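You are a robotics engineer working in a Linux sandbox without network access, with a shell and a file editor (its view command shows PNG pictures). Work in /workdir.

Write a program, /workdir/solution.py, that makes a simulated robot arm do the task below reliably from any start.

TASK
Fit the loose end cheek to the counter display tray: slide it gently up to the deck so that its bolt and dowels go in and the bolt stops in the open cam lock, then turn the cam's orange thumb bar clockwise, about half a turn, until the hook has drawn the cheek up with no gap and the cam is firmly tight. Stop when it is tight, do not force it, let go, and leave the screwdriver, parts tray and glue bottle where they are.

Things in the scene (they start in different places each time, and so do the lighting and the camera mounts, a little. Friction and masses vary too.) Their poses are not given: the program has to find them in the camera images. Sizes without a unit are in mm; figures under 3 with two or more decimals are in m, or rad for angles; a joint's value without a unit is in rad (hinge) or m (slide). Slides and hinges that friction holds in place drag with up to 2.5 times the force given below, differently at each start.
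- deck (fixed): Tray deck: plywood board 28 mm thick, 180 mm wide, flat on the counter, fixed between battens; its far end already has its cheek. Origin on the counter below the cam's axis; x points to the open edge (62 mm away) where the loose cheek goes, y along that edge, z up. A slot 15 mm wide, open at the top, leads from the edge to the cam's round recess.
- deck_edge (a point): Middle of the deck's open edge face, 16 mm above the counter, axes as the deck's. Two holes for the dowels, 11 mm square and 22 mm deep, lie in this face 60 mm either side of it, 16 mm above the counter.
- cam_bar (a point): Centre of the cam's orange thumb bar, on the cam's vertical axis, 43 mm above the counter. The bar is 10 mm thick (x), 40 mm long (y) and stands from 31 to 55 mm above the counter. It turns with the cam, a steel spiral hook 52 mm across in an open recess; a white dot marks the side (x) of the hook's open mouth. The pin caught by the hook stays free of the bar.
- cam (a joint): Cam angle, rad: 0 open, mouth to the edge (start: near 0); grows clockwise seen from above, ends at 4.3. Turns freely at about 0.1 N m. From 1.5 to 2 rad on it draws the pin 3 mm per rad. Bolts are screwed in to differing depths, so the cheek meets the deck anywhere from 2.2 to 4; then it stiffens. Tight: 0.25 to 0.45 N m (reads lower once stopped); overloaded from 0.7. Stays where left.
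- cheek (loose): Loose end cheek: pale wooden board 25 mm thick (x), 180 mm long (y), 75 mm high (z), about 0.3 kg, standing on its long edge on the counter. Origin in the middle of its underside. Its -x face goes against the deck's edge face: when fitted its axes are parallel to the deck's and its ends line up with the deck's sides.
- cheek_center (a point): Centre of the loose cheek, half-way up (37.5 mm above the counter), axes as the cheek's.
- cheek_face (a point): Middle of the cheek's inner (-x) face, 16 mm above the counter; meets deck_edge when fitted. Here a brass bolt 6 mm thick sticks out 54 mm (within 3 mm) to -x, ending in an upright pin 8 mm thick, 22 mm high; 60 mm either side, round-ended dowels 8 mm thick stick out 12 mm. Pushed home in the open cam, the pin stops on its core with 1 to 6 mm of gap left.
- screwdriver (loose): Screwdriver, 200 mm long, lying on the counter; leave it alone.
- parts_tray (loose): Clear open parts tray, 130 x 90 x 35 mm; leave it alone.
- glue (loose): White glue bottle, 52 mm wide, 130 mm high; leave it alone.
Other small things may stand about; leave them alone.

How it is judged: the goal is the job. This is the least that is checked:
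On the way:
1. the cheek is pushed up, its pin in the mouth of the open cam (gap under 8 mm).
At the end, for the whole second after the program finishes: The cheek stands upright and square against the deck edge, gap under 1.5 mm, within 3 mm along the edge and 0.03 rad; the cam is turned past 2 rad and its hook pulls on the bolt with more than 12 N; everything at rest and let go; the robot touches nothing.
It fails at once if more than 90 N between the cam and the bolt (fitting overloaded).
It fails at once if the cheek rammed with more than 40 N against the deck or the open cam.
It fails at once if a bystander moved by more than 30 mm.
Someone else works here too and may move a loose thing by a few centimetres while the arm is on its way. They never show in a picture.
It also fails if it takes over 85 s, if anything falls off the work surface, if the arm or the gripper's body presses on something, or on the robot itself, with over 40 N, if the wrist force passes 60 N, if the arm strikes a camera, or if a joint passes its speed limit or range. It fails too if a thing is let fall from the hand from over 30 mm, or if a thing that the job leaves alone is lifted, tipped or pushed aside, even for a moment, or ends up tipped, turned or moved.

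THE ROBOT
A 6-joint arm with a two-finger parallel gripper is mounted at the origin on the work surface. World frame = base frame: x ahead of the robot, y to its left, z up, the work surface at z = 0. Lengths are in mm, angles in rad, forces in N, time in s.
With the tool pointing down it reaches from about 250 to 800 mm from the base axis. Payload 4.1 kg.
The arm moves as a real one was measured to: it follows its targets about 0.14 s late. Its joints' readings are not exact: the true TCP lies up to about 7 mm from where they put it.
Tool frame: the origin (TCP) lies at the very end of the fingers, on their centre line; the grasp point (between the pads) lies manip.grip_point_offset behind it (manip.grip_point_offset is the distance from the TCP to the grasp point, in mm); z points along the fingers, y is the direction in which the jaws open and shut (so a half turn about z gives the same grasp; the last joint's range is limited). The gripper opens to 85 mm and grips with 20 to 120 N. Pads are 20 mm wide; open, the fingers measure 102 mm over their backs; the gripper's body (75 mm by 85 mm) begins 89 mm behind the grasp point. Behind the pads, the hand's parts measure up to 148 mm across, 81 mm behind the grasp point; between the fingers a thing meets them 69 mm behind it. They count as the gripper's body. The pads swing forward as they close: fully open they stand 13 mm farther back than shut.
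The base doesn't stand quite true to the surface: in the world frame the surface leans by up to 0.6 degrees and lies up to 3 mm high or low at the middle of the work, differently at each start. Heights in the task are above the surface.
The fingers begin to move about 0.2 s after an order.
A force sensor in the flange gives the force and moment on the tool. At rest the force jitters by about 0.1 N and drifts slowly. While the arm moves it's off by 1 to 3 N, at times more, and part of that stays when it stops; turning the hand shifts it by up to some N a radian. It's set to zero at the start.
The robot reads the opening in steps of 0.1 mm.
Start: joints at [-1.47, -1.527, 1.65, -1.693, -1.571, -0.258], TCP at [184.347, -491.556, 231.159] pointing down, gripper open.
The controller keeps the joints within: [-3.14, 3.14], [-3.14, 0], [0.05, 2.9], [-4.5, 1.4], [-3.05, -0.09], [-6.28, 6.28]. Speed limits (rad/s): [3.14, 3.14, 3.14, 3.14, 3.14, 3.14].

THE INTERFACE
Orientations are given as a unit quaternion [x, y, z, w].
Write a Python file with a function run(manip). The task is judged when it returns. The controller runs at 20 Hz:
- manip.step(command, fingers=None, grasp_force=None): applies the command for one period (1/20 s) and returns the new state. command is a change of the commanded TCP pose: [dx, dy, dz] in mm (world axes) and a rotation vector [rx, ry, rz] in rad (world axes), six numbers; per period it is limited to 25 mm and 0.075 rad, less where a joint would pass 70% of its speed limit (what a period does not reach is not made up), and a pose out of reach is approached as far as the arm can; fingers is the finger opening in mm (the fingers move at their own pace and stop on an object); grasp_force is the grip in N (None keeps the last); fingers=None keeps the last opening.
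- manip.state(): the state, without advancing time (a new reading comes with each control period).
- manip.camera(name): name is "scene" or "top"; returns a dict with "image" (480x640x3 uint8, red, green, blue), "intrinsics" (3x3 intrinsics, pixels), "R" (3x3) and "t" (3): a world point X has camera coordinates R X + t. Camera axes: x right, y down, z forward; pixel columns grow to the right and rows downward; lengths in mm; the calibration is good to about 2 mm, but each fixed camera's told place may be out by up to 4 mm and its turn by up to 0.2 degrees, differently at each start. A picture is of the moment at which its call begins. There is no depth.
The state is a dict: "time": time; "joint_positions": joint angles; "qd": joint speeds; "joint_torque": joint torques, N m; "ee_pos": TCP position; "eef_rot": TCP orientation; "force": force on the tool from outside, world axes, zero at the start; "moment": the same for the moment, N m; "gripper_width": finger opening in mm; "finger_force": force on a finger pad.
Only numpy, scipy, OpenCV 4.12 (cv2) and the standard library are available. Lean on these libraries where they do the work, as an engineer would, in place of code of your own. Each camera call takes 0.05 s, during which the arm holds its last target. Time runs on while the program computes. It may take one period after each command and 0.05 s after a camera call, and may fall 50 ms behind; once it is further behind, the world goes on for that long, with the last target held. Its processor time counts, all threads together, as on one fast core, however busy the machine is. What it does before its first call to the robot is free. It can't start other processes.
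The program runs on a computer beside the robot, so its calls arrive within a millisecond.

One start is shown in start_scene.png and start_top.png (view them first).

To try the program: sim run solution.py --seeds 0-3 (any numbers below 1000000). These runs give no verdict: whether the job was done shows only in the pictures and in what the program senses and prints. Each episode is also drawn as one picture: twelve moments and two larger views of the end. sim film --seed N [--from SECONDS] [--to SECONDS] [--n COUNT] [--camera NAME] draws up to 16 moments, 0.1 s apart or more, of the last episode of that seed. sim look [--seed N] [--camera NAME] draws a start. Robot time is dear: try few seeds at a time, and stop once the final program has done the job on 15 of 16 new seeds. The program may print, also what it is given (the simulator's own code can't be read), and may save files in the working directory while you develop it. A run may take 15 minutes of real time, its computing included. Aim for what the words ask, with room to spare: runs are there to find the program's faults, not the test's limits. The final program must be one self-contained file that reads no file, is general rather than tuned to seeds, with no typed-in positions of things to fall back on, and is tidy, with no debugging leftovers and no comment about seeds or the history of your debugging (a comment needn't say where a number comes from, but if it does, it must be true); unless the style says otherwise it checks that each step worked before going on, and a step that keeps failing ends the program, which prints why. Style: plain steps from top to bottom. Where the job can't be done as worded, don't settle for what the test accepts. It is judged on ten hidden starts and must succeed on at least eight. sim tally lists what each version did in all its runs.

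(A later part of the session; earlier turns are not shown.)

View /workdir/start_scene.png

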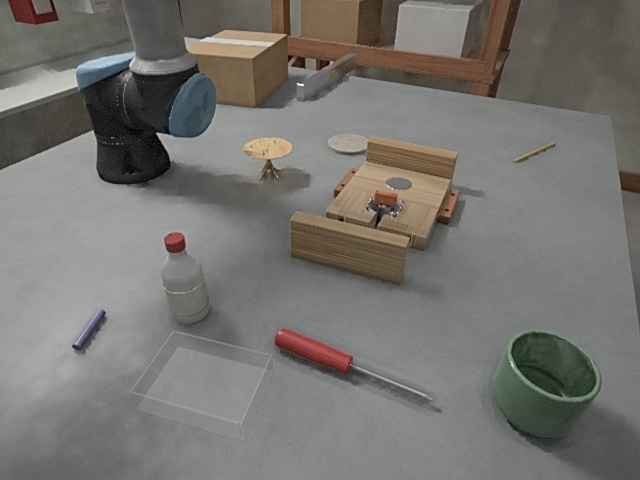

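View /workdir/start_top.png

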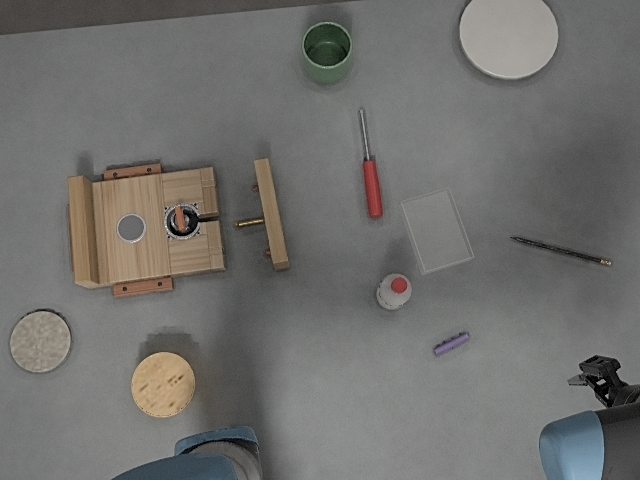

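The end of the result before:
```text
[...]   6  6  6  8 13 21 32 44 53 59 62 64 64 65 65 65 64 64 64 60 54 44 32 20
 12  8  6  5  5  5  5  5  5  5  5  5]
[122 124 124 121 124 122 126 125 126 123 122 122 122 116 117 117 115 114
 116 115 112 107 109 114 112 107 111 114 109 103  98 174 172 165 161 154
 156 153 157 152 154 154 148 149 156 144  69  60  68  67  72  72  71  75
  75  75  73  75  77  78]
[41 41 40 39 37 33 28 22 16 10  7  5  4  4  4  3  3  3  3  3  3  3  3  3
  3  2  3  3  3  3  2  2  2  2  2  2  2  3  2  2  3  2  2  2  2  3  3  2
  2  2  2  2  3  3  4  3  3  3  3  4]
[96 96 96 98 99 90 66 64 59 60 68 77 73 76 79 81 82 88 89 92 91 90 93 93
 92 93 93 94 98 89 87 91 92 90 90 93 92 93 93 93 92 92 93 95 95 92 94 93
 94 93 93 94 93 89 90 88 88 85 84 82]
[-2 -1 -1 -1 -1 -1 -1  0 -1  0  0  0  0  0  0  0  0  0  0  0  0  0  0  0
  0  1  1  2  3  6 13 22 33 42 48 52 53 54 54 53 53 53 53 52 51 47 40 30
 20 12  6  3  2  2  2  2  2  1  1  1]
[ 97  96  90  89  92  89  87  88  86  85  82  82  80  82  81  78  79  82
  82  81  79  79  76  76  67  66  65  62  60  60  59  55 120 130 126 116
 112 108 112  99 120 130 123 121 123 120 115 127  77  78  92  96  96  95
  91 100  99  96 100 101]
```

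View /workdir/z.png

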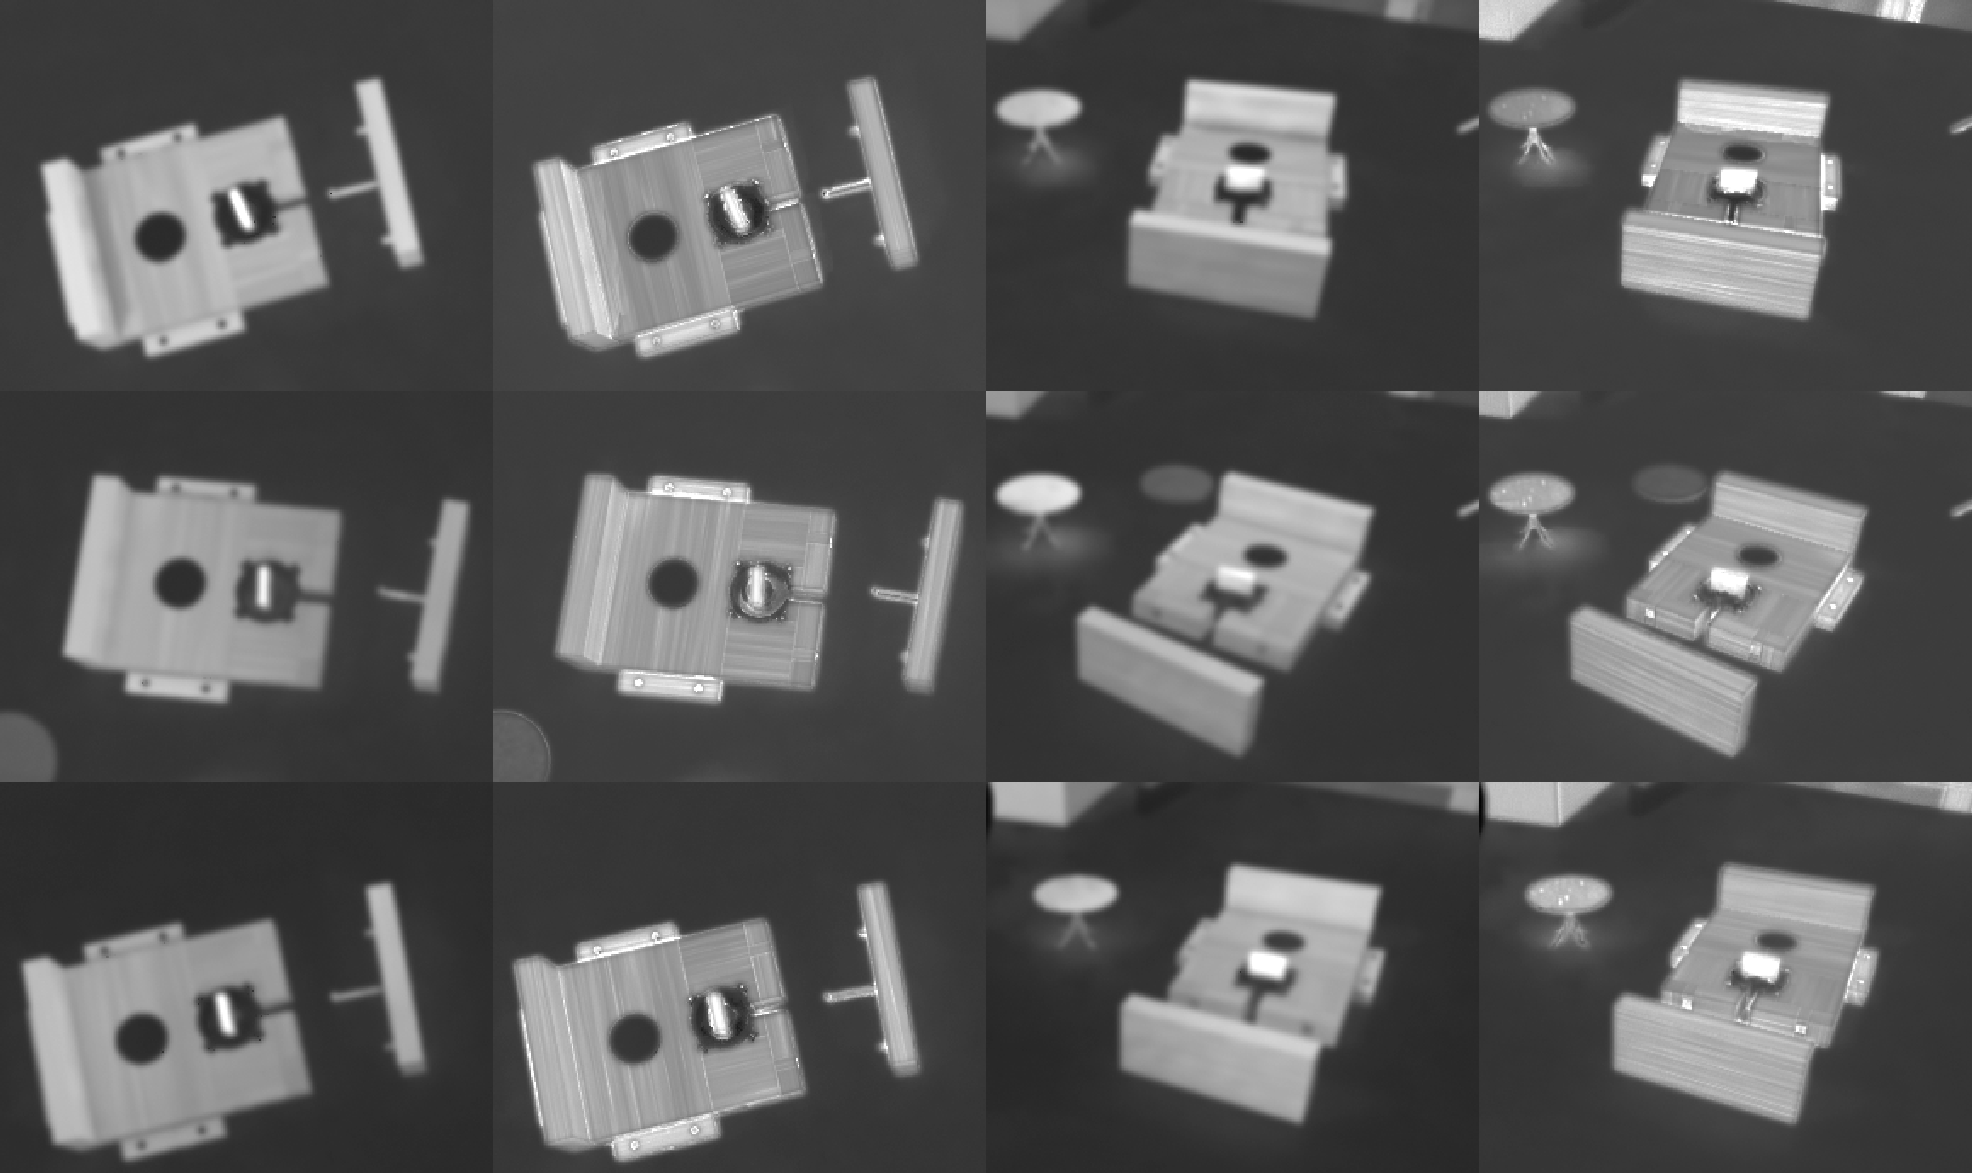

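```bash
cd /workdir; cat > vis.py <<'E'
import itertools
import cv2
import numpy as np
from scipy.ndimage import map_coordinates
from scipy.optimize import least_squares
from scipy.spatial.transform import Rotation

DECK_BOXES = [((-125, -90, 0), (62, 90, 28)), ((-150, -90, 0), (-125, 90, 75))]
CHEEK_BOX = ((-12.5, -90, 0), (12.5, 90, 75))

def frame(x, y, yaw, z=0.0):
    T = np.eye(4)
    T[:3, :3] = Rotation.from_euler("z", yaw).as_matrix()
    T[:3, 3] = x, y, z
    return T
def project(P, pts):
    h = pts @ P[:, :3].T + P[:, 3]
    return h[..., :2] / h[..., 2:]
def plane_view(img, P, z, half, cell):
    n = int(2 * half / cell) + 1
    G = np.array([[cell, 0, -half], [0, cell, -half], [0, 0, z], [0, 0, 1]])
    return cv2.warpPerspective(img, P @ G, (n, n), flags=cv2.INTER_LINEAR | cv2.WARP_INVERSE_MAP)
E
cat > geo.py <<'E'
import pickle,glob
from vis import *
fs=sorted(glob.glob('data/*.pkl'))
out=[]
for i in (3,7):
    d=pickle.load(open(fs[i],'rb')); c=d['top'][0]
    a=np.mean([c['image'] for c in d['top']],0).astype(np.float32)
    P=c['intrinsics']@np.c_[c['R'],c['t']]
    v=plane_view(a[...,0]-a[...,2],P@frame(500,0,0),28,300,1)
    m=(v>25).astype(np.uint8); n,l,st,ce=cv2.connectedComponentsWithStats(m); k=1+st[1:,4].argmax()
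    r=cv2.minAreaRect(np.argwhere(l==k)[:,::-1].astype(np.float32)); print(r)
    yaw=np.radians((r[2]+45)%90-45-90)
    T=frame(200+r[0][0],-300+r[0][1],yaw)
    row=[]
    for z in (28,75):
        w=plane_view(a,P@T,z,150,1/3).astype(np.uint8)[:,:,::-1].copy()
        for g in range(0,901,30): 
            cv2.line(w,(g,0),(g,20),(0,255,0)); cv2.line(w,(0,g),(20,g),(0,255,0))
        row.append(w)
    out.append(np.hstack(row))
cv2.imwrite('z.png',np.vstack(out))
E
python3 geo.py
```

View /workdir/z.png

```text
((311.0340576171875, 424.360595703125), (221.4784393310547, 256.43316650390625), 2.4195094108581543)
((348.7186584472656, 432.78643798828125), (257.7915954589844, 225.18804931640625), 85.66769409179688)
```

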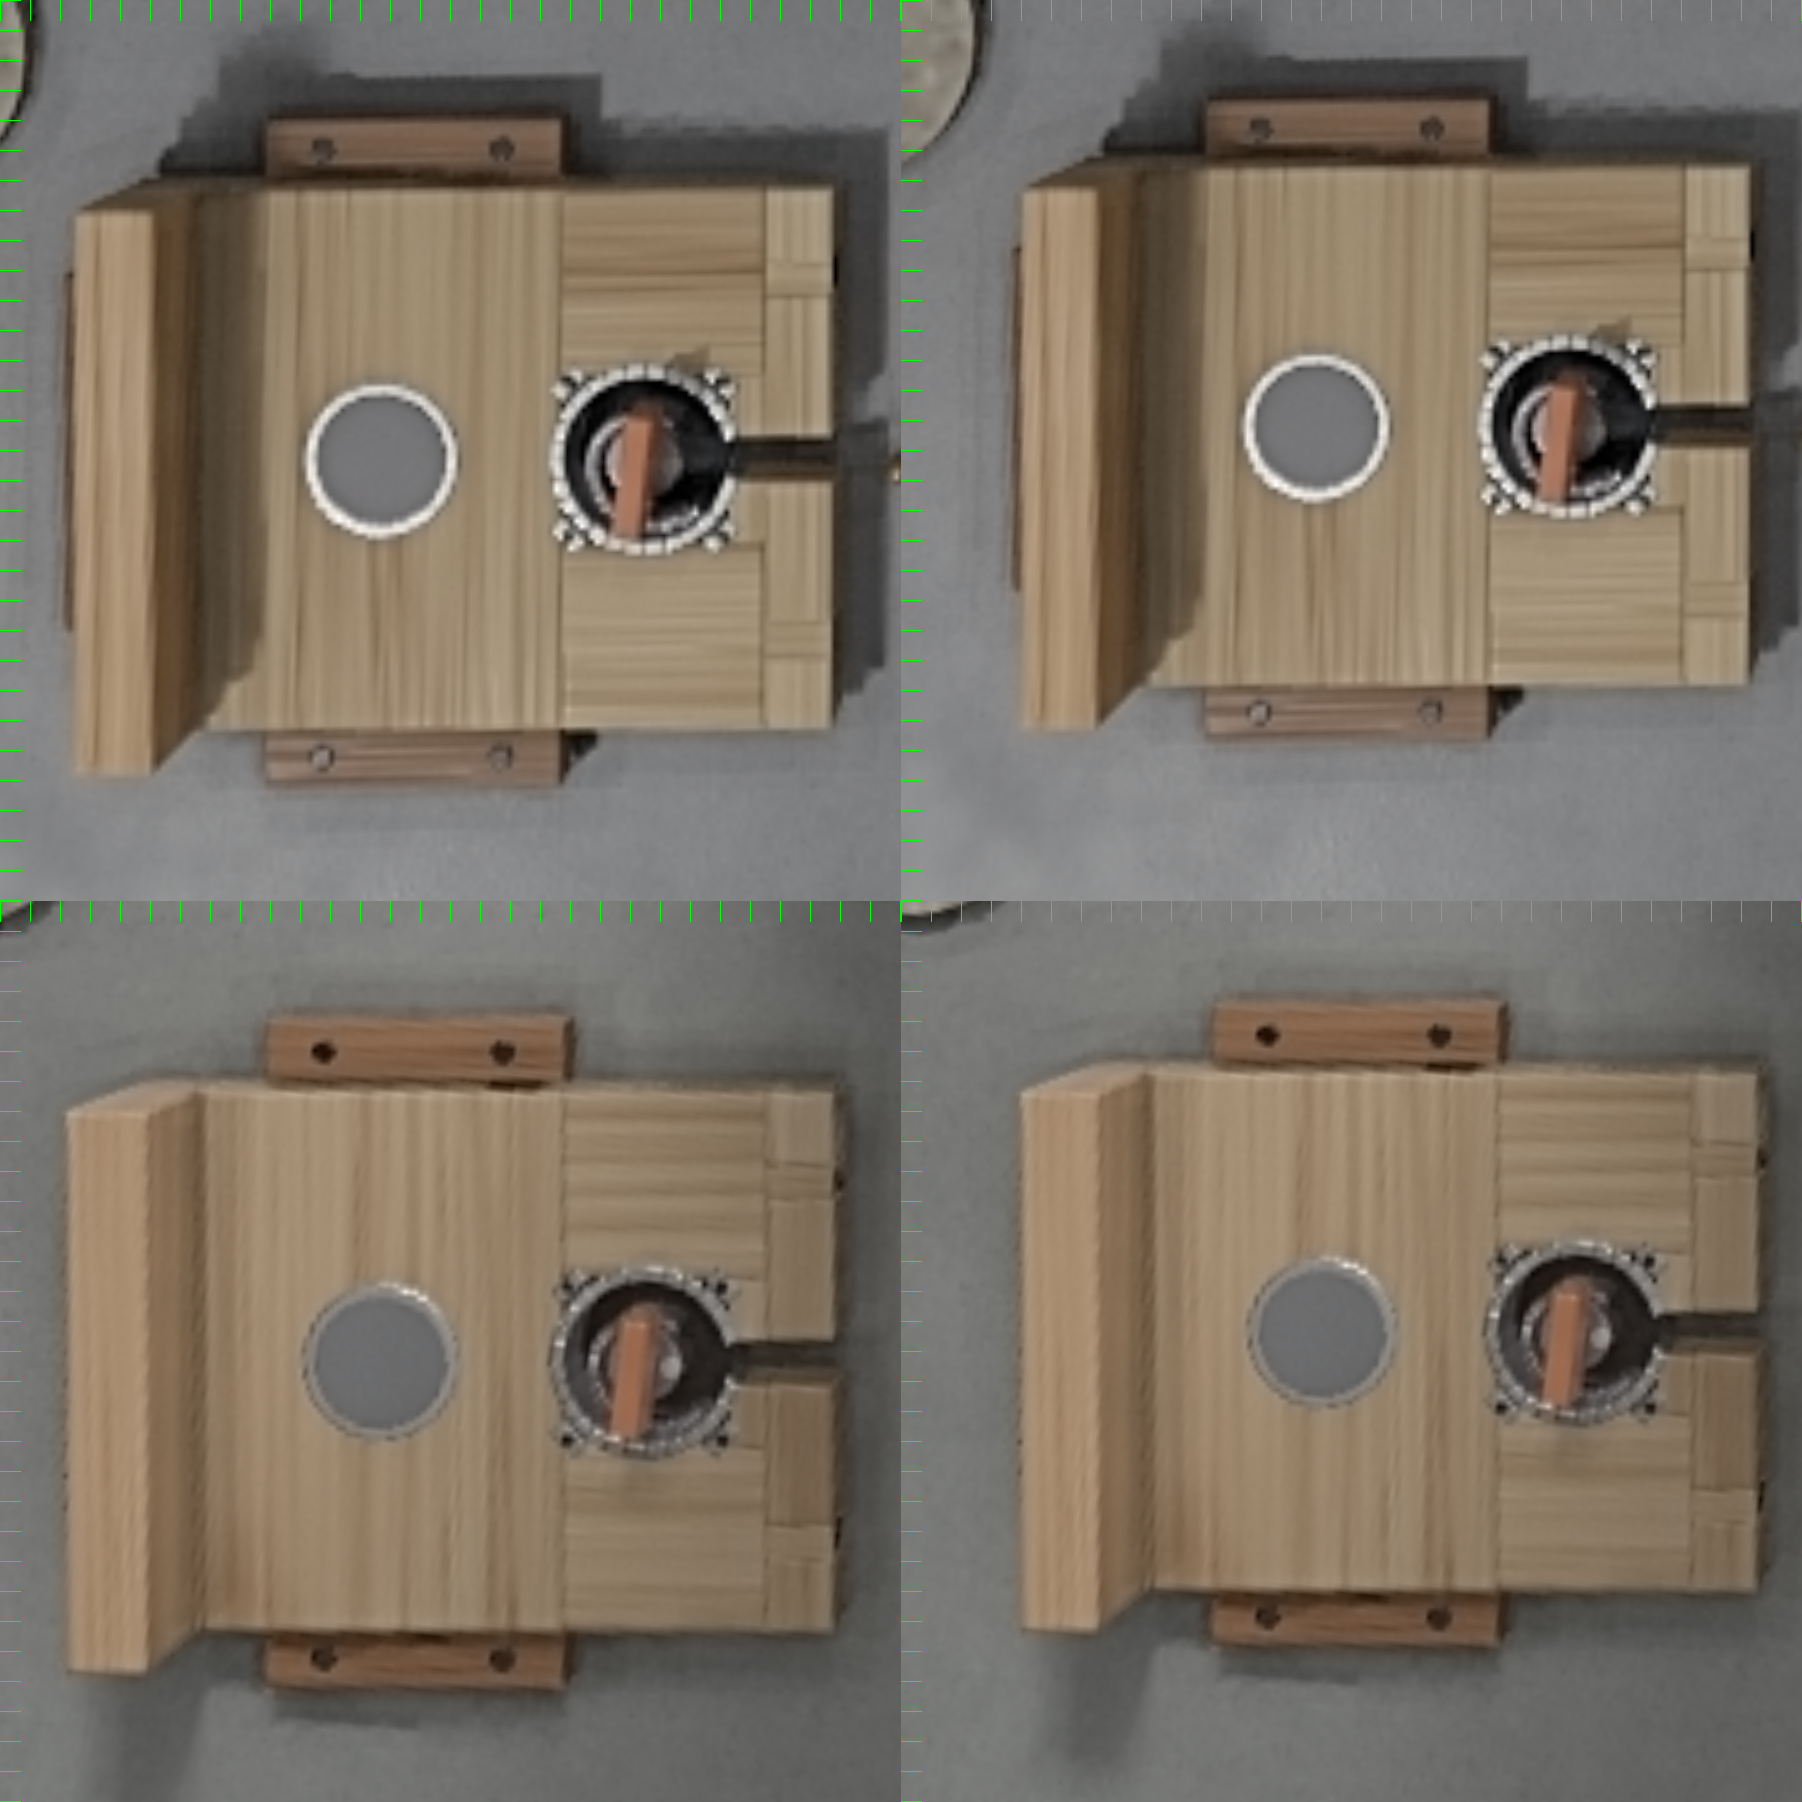

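```bash
cd /workdir; cat > vis.py <<'E'
import itertools
from collections import namedtuple

import cv2
import numpy as np
from scipy.ndimage import map_coordinates
from scipy.optimize import least_squares
from scipy.spatial.transform import Rotation

DECK_BOXES = [((-150, -90, 0), (62, 90, 28)), ((-175, -90, 0), (-150, 90, 75))]
BATTENS = [((-127, 90, 0), (-27, 110, 20)), ((-127, -110, 0), (-27, -90, 20))]
CHEEK_BOX = ((-12.5, -90, 0), (12.5, 90, 75))
CELL = 2.0

View = namedtuple("View", "P grey warmth")


def frame(x=0.0, y=0.0, z=0.0, yaw=0.0, pitch=0.0, roll=0.0):
    T = np.eye(4)
    T[:3, :3] = Rotation.from_euler("ZYX", [yaw, pitch, roll]).as_matrix()
    T[:3, 3] = x, y, z
    return T


def apply(T, points):
    return np.asarray(points, float) @ T[:3, :3].T + T[:3, 3]


def project(P, points):
    h = apply(P, points)
    return h[..., :2] / h[..., 2:]


def make_view(shots):
    cam = shots[0]
    rgb = np.mean([s["image"] for s in shots], axis=0, dtype=np.float32)
    warmth = rgb[..., 0] - rgb[..., 2]
    return View(cam["intrinsics"] @ np.column_stack([cam["R"], cam["t"]]),
                cv2.cvtColor(rgb, cv2.COLOR_RGB2GRAY), warmth - np.median(warmth))


def wood(view):
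    """+1 where the picture has the colour of wood, -1 where it has not."""
    return np.clip((view.warmth - 20) / 10, -1, 1)


def level_map(image, P, z, half):
    """The image as seen on the level z, over a square of +-half mm about the origin."""
    grid = np.array([[CELL, 0, -half], [0, CELL, -half], [0, 0, z], [0, 0, 1]])
    size = int(2 * half / CELL) + 1
    return cv2.warpPerspective(image, P @ grid, (size, size), flags=cv2.INTER_LINEAR | cv2.WARP_INVERSE_MAP)


def match(evidence, template, yaws):
    """Best (x, y, yaw) of a template in a level map, both centred on their origins, and its score (1 at best)."""
    centre = (len(template) - 1) / 2
    results = []
    for yaw in yaws:
        turn = cv2.getRotationMatrix2D((centre, centre), -np.degrees(yaw), 1)
        scores = cv2.matchTemplate(evidence, cv2.warpAffine(template, turn, template.shape), cv2.TM_CCORR)
        _, score, _, corner = cv2.minMaxLoc(scores)
        results.append((score, *(np.array(corner) + centre - (len(evidence) - 1) / 2) * CELL, yaw))
    score, x, y, yaw = max(results)
    return np.array([x, y, 0, yaw, 0, 0]), score / np.abs(template).sum()


def template_grid(half):
    return np.meshgrid(*[np.arange(-half, half + 1, CELL)] * 2)


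def hidden(points, eye, boxes):
    """Which points one of the boxes hides from the eye."""
    rays = eye - points
    result = np.zeros(len(points), bool)
    for low, high in boxes:
        a, b = (np.add(low, 0.1) - points) / rays, (np.add(high, -0.1) - points) / rays
        result |= np.maximum(np.minimum(a, b).max(axis=1), 0) < np.maximum(a, b).min(axis=1)
    return result


def box_edges(boxes):
    """Points along the edges of the boxes, the edges' directions, and the boxes' centres."""
    points, directions = [], []
    for box, axis in itertools.product(boxes, range(3)):
        spans = list(zip(*box))
        spans[axis] = np.arange(box[0][axis] + 7.5, box[1][axis] - 5, 5)
        edge = list(itertools.product(*spans))
        points += edge
        directions += [np.eye(3)[axis]] * len(edge)
    return np.array(points, float), np.array(directions)


def eye_of(P):
    return np.linalg.solve(P[:, :3], -P[:, 3])


def find_edges(view, pose, boxes, obstacles, reach):
    T = frame(*pose)
    P = view.P @ T
    points, directions = box_edges(boxes)
    seen = ~hidden(points, eye_of(P), boxes) & ~hidden(apply(T, points), eye_of(view.P), obstacles)
    points, directions = points[seen], directions[seen]
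    pixels = project(P, points)
    along = project(P, points + directions) - pixels
    along /= np.linalg.norm(along, axis=1, keepdims=True)
    normals = along[:, ::-1] * (1, -1)
    offsets = np.arange(-reach, reach + 0.01, 0.125)

    def profile(image, shift):
        at = (pixels[:, None, None] + (offsets + shift)[:, None, None] * normals[:, None, None]
              + np.array([-1.5, 0, 1.5])[:, None] * along[:, None, None])
        return map_coordinates(image, [at[..., 1], at[..., 0]], order=1).mean(axis=2)

    strength = (np.abs(profile(view.grey, 0.75) - profile(view.grey, -0.75))
                + KC * np.abs(profile(view.warmth, 1) - profile(view.warmth, -1)))
    best = strength.argmax(axis=1)
    found = (strength.max(axis=1) > 15) & (best > 0) & (best < len(offsets) - 1)
    return points[found], normals[found], (pixels + offsets[best, None] * normals)[found], len(points)

KC=2
def fit(views, pose, boxes, obstacles, slack):
    """Refine a pose"""
    start = pose
    for reach in (4, 2.5, 1.5, 1.5):
        edges = [find_edges(view, pose, boxes, obstacles, reach) for view in views]

        def misfit(p):
            T = frame(*p)
            return np.concatenate([((project(view.P @ T, points) - pixels) * normals).sum(axis=1)
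                                   for view, (points, normals, pixels, _) in zip(views, edges)])

        pose = least_squares(lambda p: np.append(misfit(p), (p - start) / slack), pose, loss="soft_l1",
                             f_scale=0.3, x_scale=[1, 1, 1, 0.01, 0.01, 0.01], ftol=1e-4).x
    return pose, np.sum(np.abs(misfit(pose)) < 0.7) / sum(e[3] for e in edges)


def search_deck(top):
    x, y = template_grid(130)
    x = x - 44
    board = (np.abs(y) < 90) & (x > -150) & (x < 62)
    metal = (np.hypot(x, y) < 31) | (np.hypot(x + 88, y) < 25) | ((x > 0) & (np.abs(y) < 7.5))
    border = (np.abs(y) < 102) & (x > -20) & (x < 74)
    template = np.select([board & metal, board, border], [-2, 1, -2]).astype(np.float32)
    centre = frame(500, 0)
    evidence = level_map(wood(top), top.P @ centre, 28, 400)
    pose, score = match(evidence, template, np.arange(-np.pi, np.pi, 0.05))
    pose[:3] = apply(centre @ frame(*pose), (44, 0, 0))
    return pose, score


def search_cheek(views):
    x, y = template_grid(110)
    board = (np.abs(x) < 12.5) & (np.abs(y) < 90)
    border = (np.abs(x) < 19) & (np.abs(y) < 100)
    template = np.select([board, border], [1, -1]).astype(np.float32)
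    centre = frame(160, 0)
    maps = [level_map(wood(view), view.P @ centre, z, 220) for view in views for z in (3, 72)]
    pose, score = match(np.mean(maps, axis=0), template, np.arange(-0.9, 0.91, 0.03))
    pose[0] += 160
    return pose, score

def draw(img, view, pose, boxes, obst, s=3):
    p,n,px,_=find_edges(view,pose,boxes,obst,1.5)
    q=project(view.P@frame(*pose),p)
    for a,b in zip(q,px):
        cv2.circle(img,tuple(np.round((a+.5)*s-.5).astype(int)),1,(0,255,0) if np.linalg.norm(a-b)<.7 else (0,0,255),-1)
E
cat > tv.py <<'E'
import pickle,glob,time,sys
import vis
from vis import *
cv2.setNumThreads(1)
np.set_printoptions(precision=3,suppress=True,linewidth=200)
if len(sys.argv)>1: vis.KC=float(sys.argv[1])
fs=sorted(glob.glob('data/*.pkl'))
ims=[];D=[]
for f in fs:
    d=pickle.load(open(f,'rb'))
    V=[make_view(d[n][:2]) for n in ('top','scene')]
    t=time.process_time()
    p0,s=search_deck(V[0]); t1=time.process_time()
    sl=np.array([100,100,3,1,.005,.005])
    pt,qt=fit(V[:1],p0,DECK_BOXES,BATTENS,sl)
    ps,qs=fit(V[1:],pt,DECK_BOXES,BATTENS,sl); t2=time.process_time()
    W=[v._replace(P=v.P@frame(*p)) for v,p in zip(V,(pt,ps))]
    c0,sc=search_cheek(W); t3=time.process_time()
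    sl=np.array([100,100,.01,1,1e-4,1e-4])
    c,q=fit(W,c0,[CHEEK_BOX],DECK_BOXES,sl); t4=time.process_time()
    ca,qa=fit(W[:1],c,[CHEEK_BOX],DECK_BOXES,sl); cb,qb=fit(W[1:],c,[CHEEK_BOX],DECK_BOXES,sl)
    i=[0,1,3]
    print(f'{s:.2f} {qt:.2f} {qs:.2f}',pt,(p0-pt)[i],ps-pt)
    print(f'     {sc:.2f} {qa:.2f} {qb:.2f}',c[i],(c0-c)[i],'top-scene',(ca-cb)[i],np.diff([t,t1,t2,t3,t4]))
    D.append((ca-cb)[i])
    row=[]
    for n,w,slc in zip(('top','scene'),W,(np.s_[300:990,90:990],np.s_[210:900,720:1620])):
        im=cv2.resize(d[n][0]['image'][:,:,::-1],None,fx=3,fy=3,interpolation=cv2.INTER_CUBIC)
        draw(im,w,np.zeros(6),DECK_BOXES,BATTENS); draw(im,w,c,[CHEEK_BOX],DECK_BOXES); row.append(im[slc])
    ims.append(np.hstack(row))
print(np.mean(D,0),np.std(D,0))
cv2.imwrite('z.png',np.vstack([ims[k] for k in (0,5,9)]))
E
OMP_NUM_THREADS=1 OPENBLAS_NUM_THREADS=1 python3 tv.py
```

View /workdir/z.png

```text
0.81 0.85 0.72 [541.184 104.13   -3.243  -1.326   0.024  -0.001] [-1.187 -4.979 -0.016] [ 3.963 -7.893  1.297 -0.002 -0.019 -0.007]
     0.58 1.00 0.72 [152.245  -4.248  -0.041] [-0.245  0.248  0.011] top-scene [-0.311  0.88  -0.002] [0.15  0.086 0.099 0.037]
0.79 0.73 0.84 [558.916  64.785   3.757  -1.844   0.001   0.002] [-0.686 -3.181  0.003] [-5.496 -2.621  4.539 -0.002  0.011 -0.009]
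     0.54 0.77 0.82 [168.351  25.359   0.106] [-0.351 -1.359 -0.016] top-scene [1.004 0.508 0.002] [0.152 0.095 0.093 0.04 ]
0.80 0.68 0.83 [532.395  64.521   3.864  -1.803   0.007   0.003] [-0.031 -3.453  0.011] [-5.675  3.003 -3.702  0.005  0.003 -0.007]
     0.54 0.84 0.89 [161.911  13.418  -0.196] [-1.911 -1.418  0.016] top-scene [0.025 1.738 0.011] [0.151 0.1   0.098 0.042]
0.83 0.68 0.70 [517.316  62.969  -4.806  -1.523   0.063  -0.   ] [-2.031 -4.95  -0.019] [-3.095 -1.618 -1.135 -0.016 -0.031  0.006]
     0.47 0.85 0.84 [143.327  -1.383  -0.155] [-1.327 -0.617  0.005] top-scene [ 9.667  2.799 -0.031] [0.149 0.088 0.095 0.041]
0.80 0.78 0.76 [566.483  89.863  -1.558  -1.696   0.004  -0.001] [-1.786 -3.542  0.005] [-0.905 -1.181  2.692  0.006  0.005 -0.004]
     0.50 0.88 0.88 [143.655  -6.628  -0.2  ] [-1.655 -1.372 -0.01 ] top-scene [0.883 0.501 0.009] [0.155 0.101 0.1   0.045]
0.80 0.73 0.83 [576.636  77.643  -4.019  -1.81   -0.016  -0.001] [-2.272 -4.574  0.018] [-5.255 -2.25   7.732  0.002  0.011 -0.009]
     0.53 0.57 0.93 [162.022  -6.608  -0.141] [-0.022  0.608 -0.009] top-scene [ 1.257 -0.439  0.014] [0.144 0.099 0.091 0.043]
0.79 0.78 0.76 [555.144  94.01    1.745  -1.725   0.001   0.005] [-0.622 -3.37  -0.017] [-2.359  1.311  3.423 -0.009  0.012 -0.   ]
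     0.51 0.67 0.77 [151.436  23.043   0.147] [ 0.564 -1.043  0.003] top-scene [ 1.8   -0.473  0.008] [0.157 0.1   0.095 0.043]
0.83 0.69 0.72 [546.571  66.064   1.579  -1.647  -0.03   -0.002] [ 0.317 -1.954  0.006] [ 0.747  3.425  1.574  0.008  0.039 -0.01 ]
     0.54 0.68 0.92 [173.902   7.385  -0.057] [-1.902  0.615 -0.003] top-scene [2.86  0.07  0.007] [0.154 0.096 0.098 0.043]
0.83 0.79 0.87 [577.16   67.315  -4.982  -1.424   0.008   0.   ] [-1.49  -4.949 -0.017] [-8.791 -0.963  5.076  0.002 -0.003 -0.005]
     0.54 0.61 0.97 [164.784  24.744   0.179] [1.216 1.256 0.001] top-scene [2.23  0.822 0.003] [0.156 0.089 0.101 0.04 ]
0.82 0.81 0.76 [532.588  97.164  -3.135  -1.413   0.026  -0.002] [-0.919 -4.798 -0.028] [-0.844  7.833 -4.362 -0.001 -0.016 -0.014]
     0.57 1.00 0.79 [170.222  -7.345  -0.051] [-0.222  1.345 -0.009] top-scene [ 2.435  1.897 -0.022] [0.148 0.094 0.096 0.038]
0.84 0.77 0.74 [515.338  74.73   -7.558  -1.839  -0.021   0.024] [-3.108 -3.127 -0.003] [-0.779 -0.883  1.992  0.003  0.021 -0.026]
     0.52 0.61 0.91 [146.145  27.015  -0.164] [-0.145 -1.015  0.014] top-scene [2.712 0.029 0.008] [0.156 0.093 0.094 0.04 ]
0.78 0.72 0.70 [578.531  62.19   -1.85   -1.769   0.007  -0.001] [-2.167 -3.122 -0.023] [ 1.492  1.107  6.142 -0.006  0.001 -0.006]
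     0.53 0.71 0.85 [158.509 -21.289   0.152] [-0.509 -2.711 -0.002] top-scene [ 0.608 -0.713  0.001] [0.153 0.095 0.1   0.041]
[2.098 0.635 0.001] [2.486 1.021 0.013]
```

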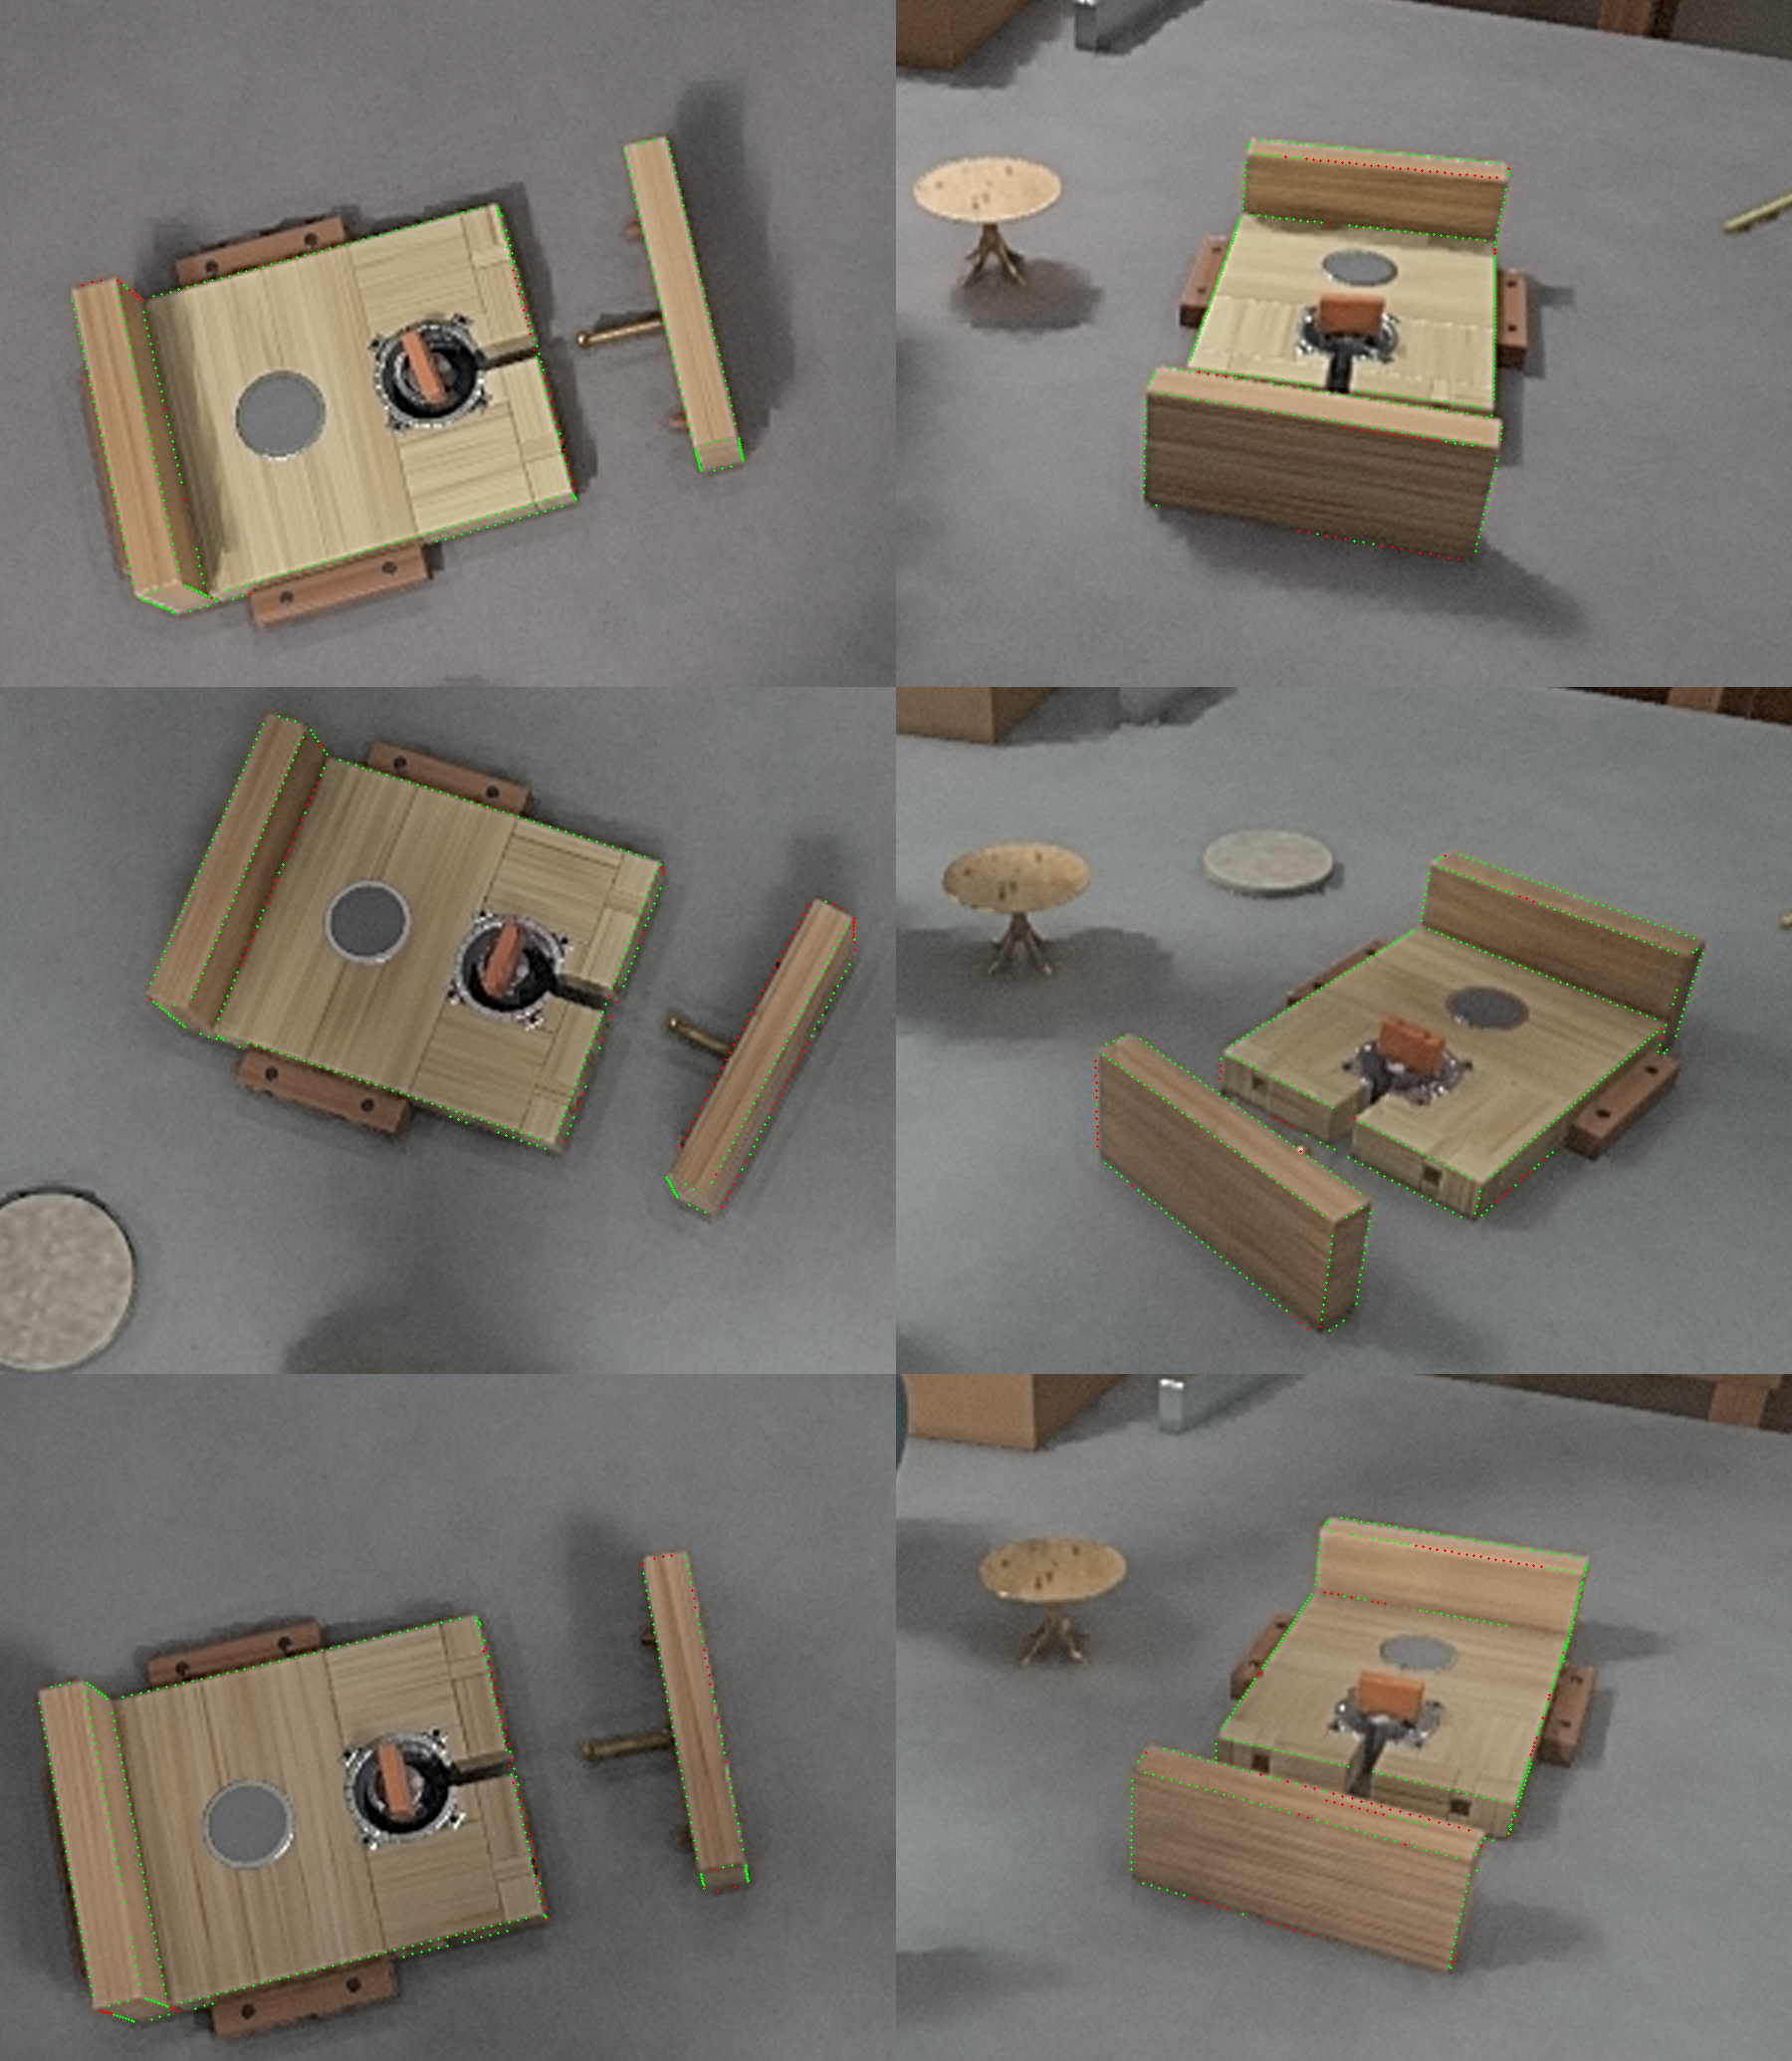

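```bash
cd /workdir; python3 - <<'E'
s=open('vis.py').read()
s=s.replace("""    offsets = np.arange(-reach""","""    # Of two edges that run close together in the picture, only the upper one is sure to show.
    apart = pixels[:, None] - pixels
    across = np.abs((apart * normals[:, None]).sum(axis=2))
    lengthwise = np.abs((apart * along[:, None]).sum(axis=2))
    crowded = ((across < 5) & (lengthwise < 3) & (directions @ directions.T > 0.5) & (points[:, 2:] < points[:, 2]) & (directions[:,2]==0)).any(axis=1)
    offsets = np.arange(-reach""")
s=s.replace("found = (strength","found = ~crowded & (strength").replace("[found], len(points)","[found], np.sum(~crowded)")
open('vis.py','w').write(s)
E
cat > cal.py <<'E'
import pickle,glob,time,sys
import vis
from vis import *
np.set_printoptions(precision=3,suppress=True,linewidth=200)
fs=sorted(glob.glob('data/*.pkl'))
from collections import defaultdict
R=defaultdict(list)
L=float(sys.argv[1]);TH=float(sys.argv[2]);H=float(sys.argv[3])
B=[((-L, -90, 0), (62, 90, 28)), ((-L-TH, -90, 0), (-L, 90, H))]
for f in fs:
    d=pickle.load(open(f,'rb'))
    V=[make_view(d[n][:2]) for n in ('top','scene')]
    p0,s=search_deck(V[0])
    sl=np.array([100,100,1,1,.0005,.0005])
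    pt,qt=fit(V[:1],p0,B,BATTENS,sl)
    ps,qs=fit(V[1:],pt*[1,1,0,1,0,0],B,BATTENS,np.array([100,100,3,1,.002,.002]))
    print(f'{qt:.2f} {qs:.2f}',pt,ps-pt)
    for name,v,p in zip(('top','scene'),V,(pt,ps)):
        pts,n,px,_=find_edges(v,p,B,BATTENS,2.5)
        P=v.P@frame(*p); r=((px-project(P,pts))*n).sum(1)
        allp,alld=box_edges(B)
        G=defaultdict(list)
        for a,ri in zip(pts,r):
            dd=alld[np.abs(allp-a).sum(1).argmin()]
            G[tuple('*' if k else float(x) for x,k in zip(a,dd))].append(ri)
        for k,g in G.items(): R[name,k].append(np.median(g))
for k in sorted(R,key=str):
    if len(R[k])>5: print(k,len(R[k]),'%.2f %.2f'%(np.median(R[k]),np.std(R[k])))
E
python3 cal.py 150 25 75;python3 cal.py 148 25 75
```

```text
0.85 0.73 [540.753 102.419  -0.339  -1.33    0.     -0.   ] [ 4.757 -7.401 -0.707  0.001  0.002 -0.002]
0.80 0.48 [558.34   64.375   5.053  -1.845  -0.      0.   ] [ -0.111 -12.651  10.044  -0.021  -0.002   0.003]
0.80 0.84 [532.341  64.408   3.846  -1.803   0.      0.   ] [-5.369  2.447 -3.197  0.005  0.009 -0.003]
0.79 0.78 [516.906  59.71   -0.541  -1.528   0.     -0.   ] [-1.609  2.93  -2.48  -0.001  0.005  0.006]
0.86 0.80 [566.194  89.452  -0.552  -1.697   0.     -0.   ] [-0.477 -1.247  2.065  0.007  0.007 -0.003]
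0.78 0.83 [576.504  77.802  -4.033  -1.809  -0.     -0.   ] [-5.336 -1.232  6.893 -0.    -0.002 -0.009]
0.93 0.74 [554.838  93.697   2.494  -1.724   0.      0.   ] [-2.084  1.818  2.572 -0.01   0.012  0.002]
0.76 0.76 [546.863  67.232  -0.03   -1.645   0.     -0.   ] [ 1.667 -1.644  5.909  0.003  0.004 -0.005]
0.82 0.88 [576.07   65.669  -0.673  -1.425   0.     -0.   ] [-7.503 -0.134  1.334  0.002  0.003 -0.002]
0.89 0.70 [532.246  95.615  -0.01   -1.417   0.     -0.   ] [ 1.143  5.226 -5.034  0.003  0.005 -0.008]
0.81 0.73 [513.884  74.214  -4.612  -1.835  -0.      0.   ] [ 0.846 -0.985 -0.531 -0.001  0.    -0.   ]
0.81 0.69 [577.996  61.607  -0.244  -1.77    0.     -0.   ] [ 2.339  0.369  5.442 -0.004  0.006 -0.005]
('scene', ('*', -90.0, 28.0)) 12 -0.09 0.31
('scene', ('*', -90.0, 75.0)) 12 -0.06 0.68
('scene', ('*', 90.0, 0.0)) 10 -0.75 0.43
('scene', ('*', 90.0, 28.0)) 12 0.12 0.46
('scene', ('*', 90.0, 75.0)) 12 -0.19 0.55
('scene', (-150.0, '*', 28.0)) 12 0.12 0.37
('scene', (-150.0, '*', 75.0)) 12 -0.56 0.25
('scene', (-150.0, -90.0, '*')) 12 -0.19 0.72
('scene', (-150.0, 90.0, '*')) 12 -0.56 0.98
('scene', (-175.0, '*', 75.0)) 12 0.31 0.16
('scene', (-175.0, 90.0, '*')) 10 0.25 0.75
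('scene', (62.0, '*', 0.0)) 12 0.38 0.65
('scene', (62.0, '*', 28.0)) 12 -0.13 0.22
('scene', (62.0, -90.0, '*')) 11 -0.44 0.76
('scene', (62.0, 90.0, '*')) 12 -0.19 0.81
('top', ('*', -90.0, 0.0)) 12 0.31 0.50
('top', ('*', -90.0, 28.0)) 12 0.00 0.09
('top', ('*', -90.0, 75.0)) 12 -0.06 0.91
('top', ('*', 90.0, 28.0)) 12 0.00 0.10
('top', ('*', 90.0, 75.0)) 12 -0.19 0.25
('top', (-150.0, '*', 28.0)) 12 -0.19 1.13
('top', (-150.0, '*', 75.0)) 12 0.00 0.18
('top', (-150.0, -90.0, '*')) 12 0.06 0.64
('top', (-150.0, 90.0, '*')) 12 0.12 0.24
('top', (-175.0, '*', 75.0)) 12 0.00 0.12
('top', (-175.0, -90.0, '*')) 12 0.00 0.38
('top', (62.0, '*', 28.0)) 12 0.00 0.13
('top', (62.0, -90.0, '*')) 12 -0.31 1.08
('top', (62.0, 90.0, '*')) 12 1.19 0.47
0.75 0.75 [540.07 103.66   1.27  -1.33   0.    -0.  ] [ 5.167 -7.666 -2.517  0.001  0.007 -0.002]
0.81 0.47 [557.038  64.124  10.441  -1.845  -0.     -0.   ] [ -6.101   2.874 -10.399  -0.015  -0.045   0.001]
0.77 0.83 [531.317  64.514   9.119  -1.802   0.     -0.   ] [-3.889  1.979 -7.8   -0.001  0.013 -0.001]
0.77 0.78 [516.036  60.323   2.766  -1.528   0.     -0.   ] [-0.891  3.565 -6.153 -0.003  0.01   0.007]
0.83 0.80 [565.524  90.      2.835  -1.696   0.     -0.   ] [ 0.322 -1.15  -1.329  0.003  0.013 -0.001]
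0.80 0.82 [575.575  77.915   0.157  -1.809  -0.     -0.   ] [-3.876 -2.563  3.994 -0.003  0.    -0.007]
0.89 0.75 [553.612  93.537   7.733  -1.724   0.     -0.   ] [-0.661  2.52  -2.651 -0.012  0.017  0.002]
0.71 0.76 [546.136  67.741   3.538  -1.645   0.     -0.   ] [ 2.455 -1.296  2.108  0.001  0.01  -0.004]
0.70 0.87 [575.257  66.6     1.494  -1.426  -0.     -0.   ] [-6.883 -0.117 -1.044  0.002  0.009 -0.002]
0.71 0.69 [531.712  96.918   1.549  -1.417   0.     -0.   ] [ 1.518  4.913 -6.789  0.002  0.01  -0.008]
0.87 0.72 [513.175  74.32   -0.08   -1.834  -0.      0.   ] [ 1.953 -1.146 -4.568 -0.005  0.005  0.   ]
0.76 0.70 [576.831  61.77    4.324  -1.771   0.     -0.   ] [ 3.571  0.878  0.831 -0.007  0.011 -0.003]
('scene', ('*', -90.0, 28.0)) 12 -0.06 0.40
('scene', ('*', -90.0, 75.0)) 11 0.00 0.32
('scene', ('*', 90.0, 0.0)) 10 -0.75 0.34
('scene', ('*', 90.0, 28.0)) 12 0.12 0.22
('scene', ('*', 90.0, 75.0)) 12 -0.00 0.58
('scene', (-148.0, '*', 28.0)) 12 0.13 0.37
('scene', (-148.0, '*', 75.0)) 11 -0.50 0.23
('scene', (-148.0, -90.0, '*')) 12 -0.25 0.38
('scene', (-148.0, 90.0, '*')) 12 -0.69 0.96
('scene', (-173.0, '*', 75.0)) 12 0.25 0.22
('scene', (-173.0, 90.0, '*')) 10 0.19 0.60
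('scene', (62.0, '*', 0.0)) 12 0.37 0.63
('scene', (62.0, '*', 28.0)) 12 -0.13 0.20
('scene', (62.0, -90.0, '*')) 11 -0.38 0.74
('scene', (62.0, 90.0, '*')) 11 -0.13 0.50
('top', ('*', -90.0, 0.0)) 12 0.38 0.44
('top', ('*', -90.0, 28.0)) 12 0.19 0.11
('top', ('*', -90.0, 75.0)) 12 0.06 0.78
('top', ('*', 90.0, 28.0)) 12 -0.16 0.08
('top', ('*', 90.0, 75.0)) 12 -0.37 0.25
('top', (-148.0, '*', 28.0)) 12 0.00 1.09
('top', (-148.0, '*', 75.0)) 12 0.19 0.20
('top', (-148.0, -90.0, '*')) 12 0.12 0.51
('top', (-148.0, 90.0, '*')) 12 0.31 0.27
('top', (-173.0, '*', 75.0)) 12 0.12 0.12
('top', (-173.0, -90.0, '*')) 12 -0.19 0.34
('top', (62.0, '*', 28.0)) 12 -0.56 0.28
('top', (62.0, -90.0, '*')) 12 -0.97 1.17
('top', (62.0, 90.0, '*')) 12 0.72 0.61
```

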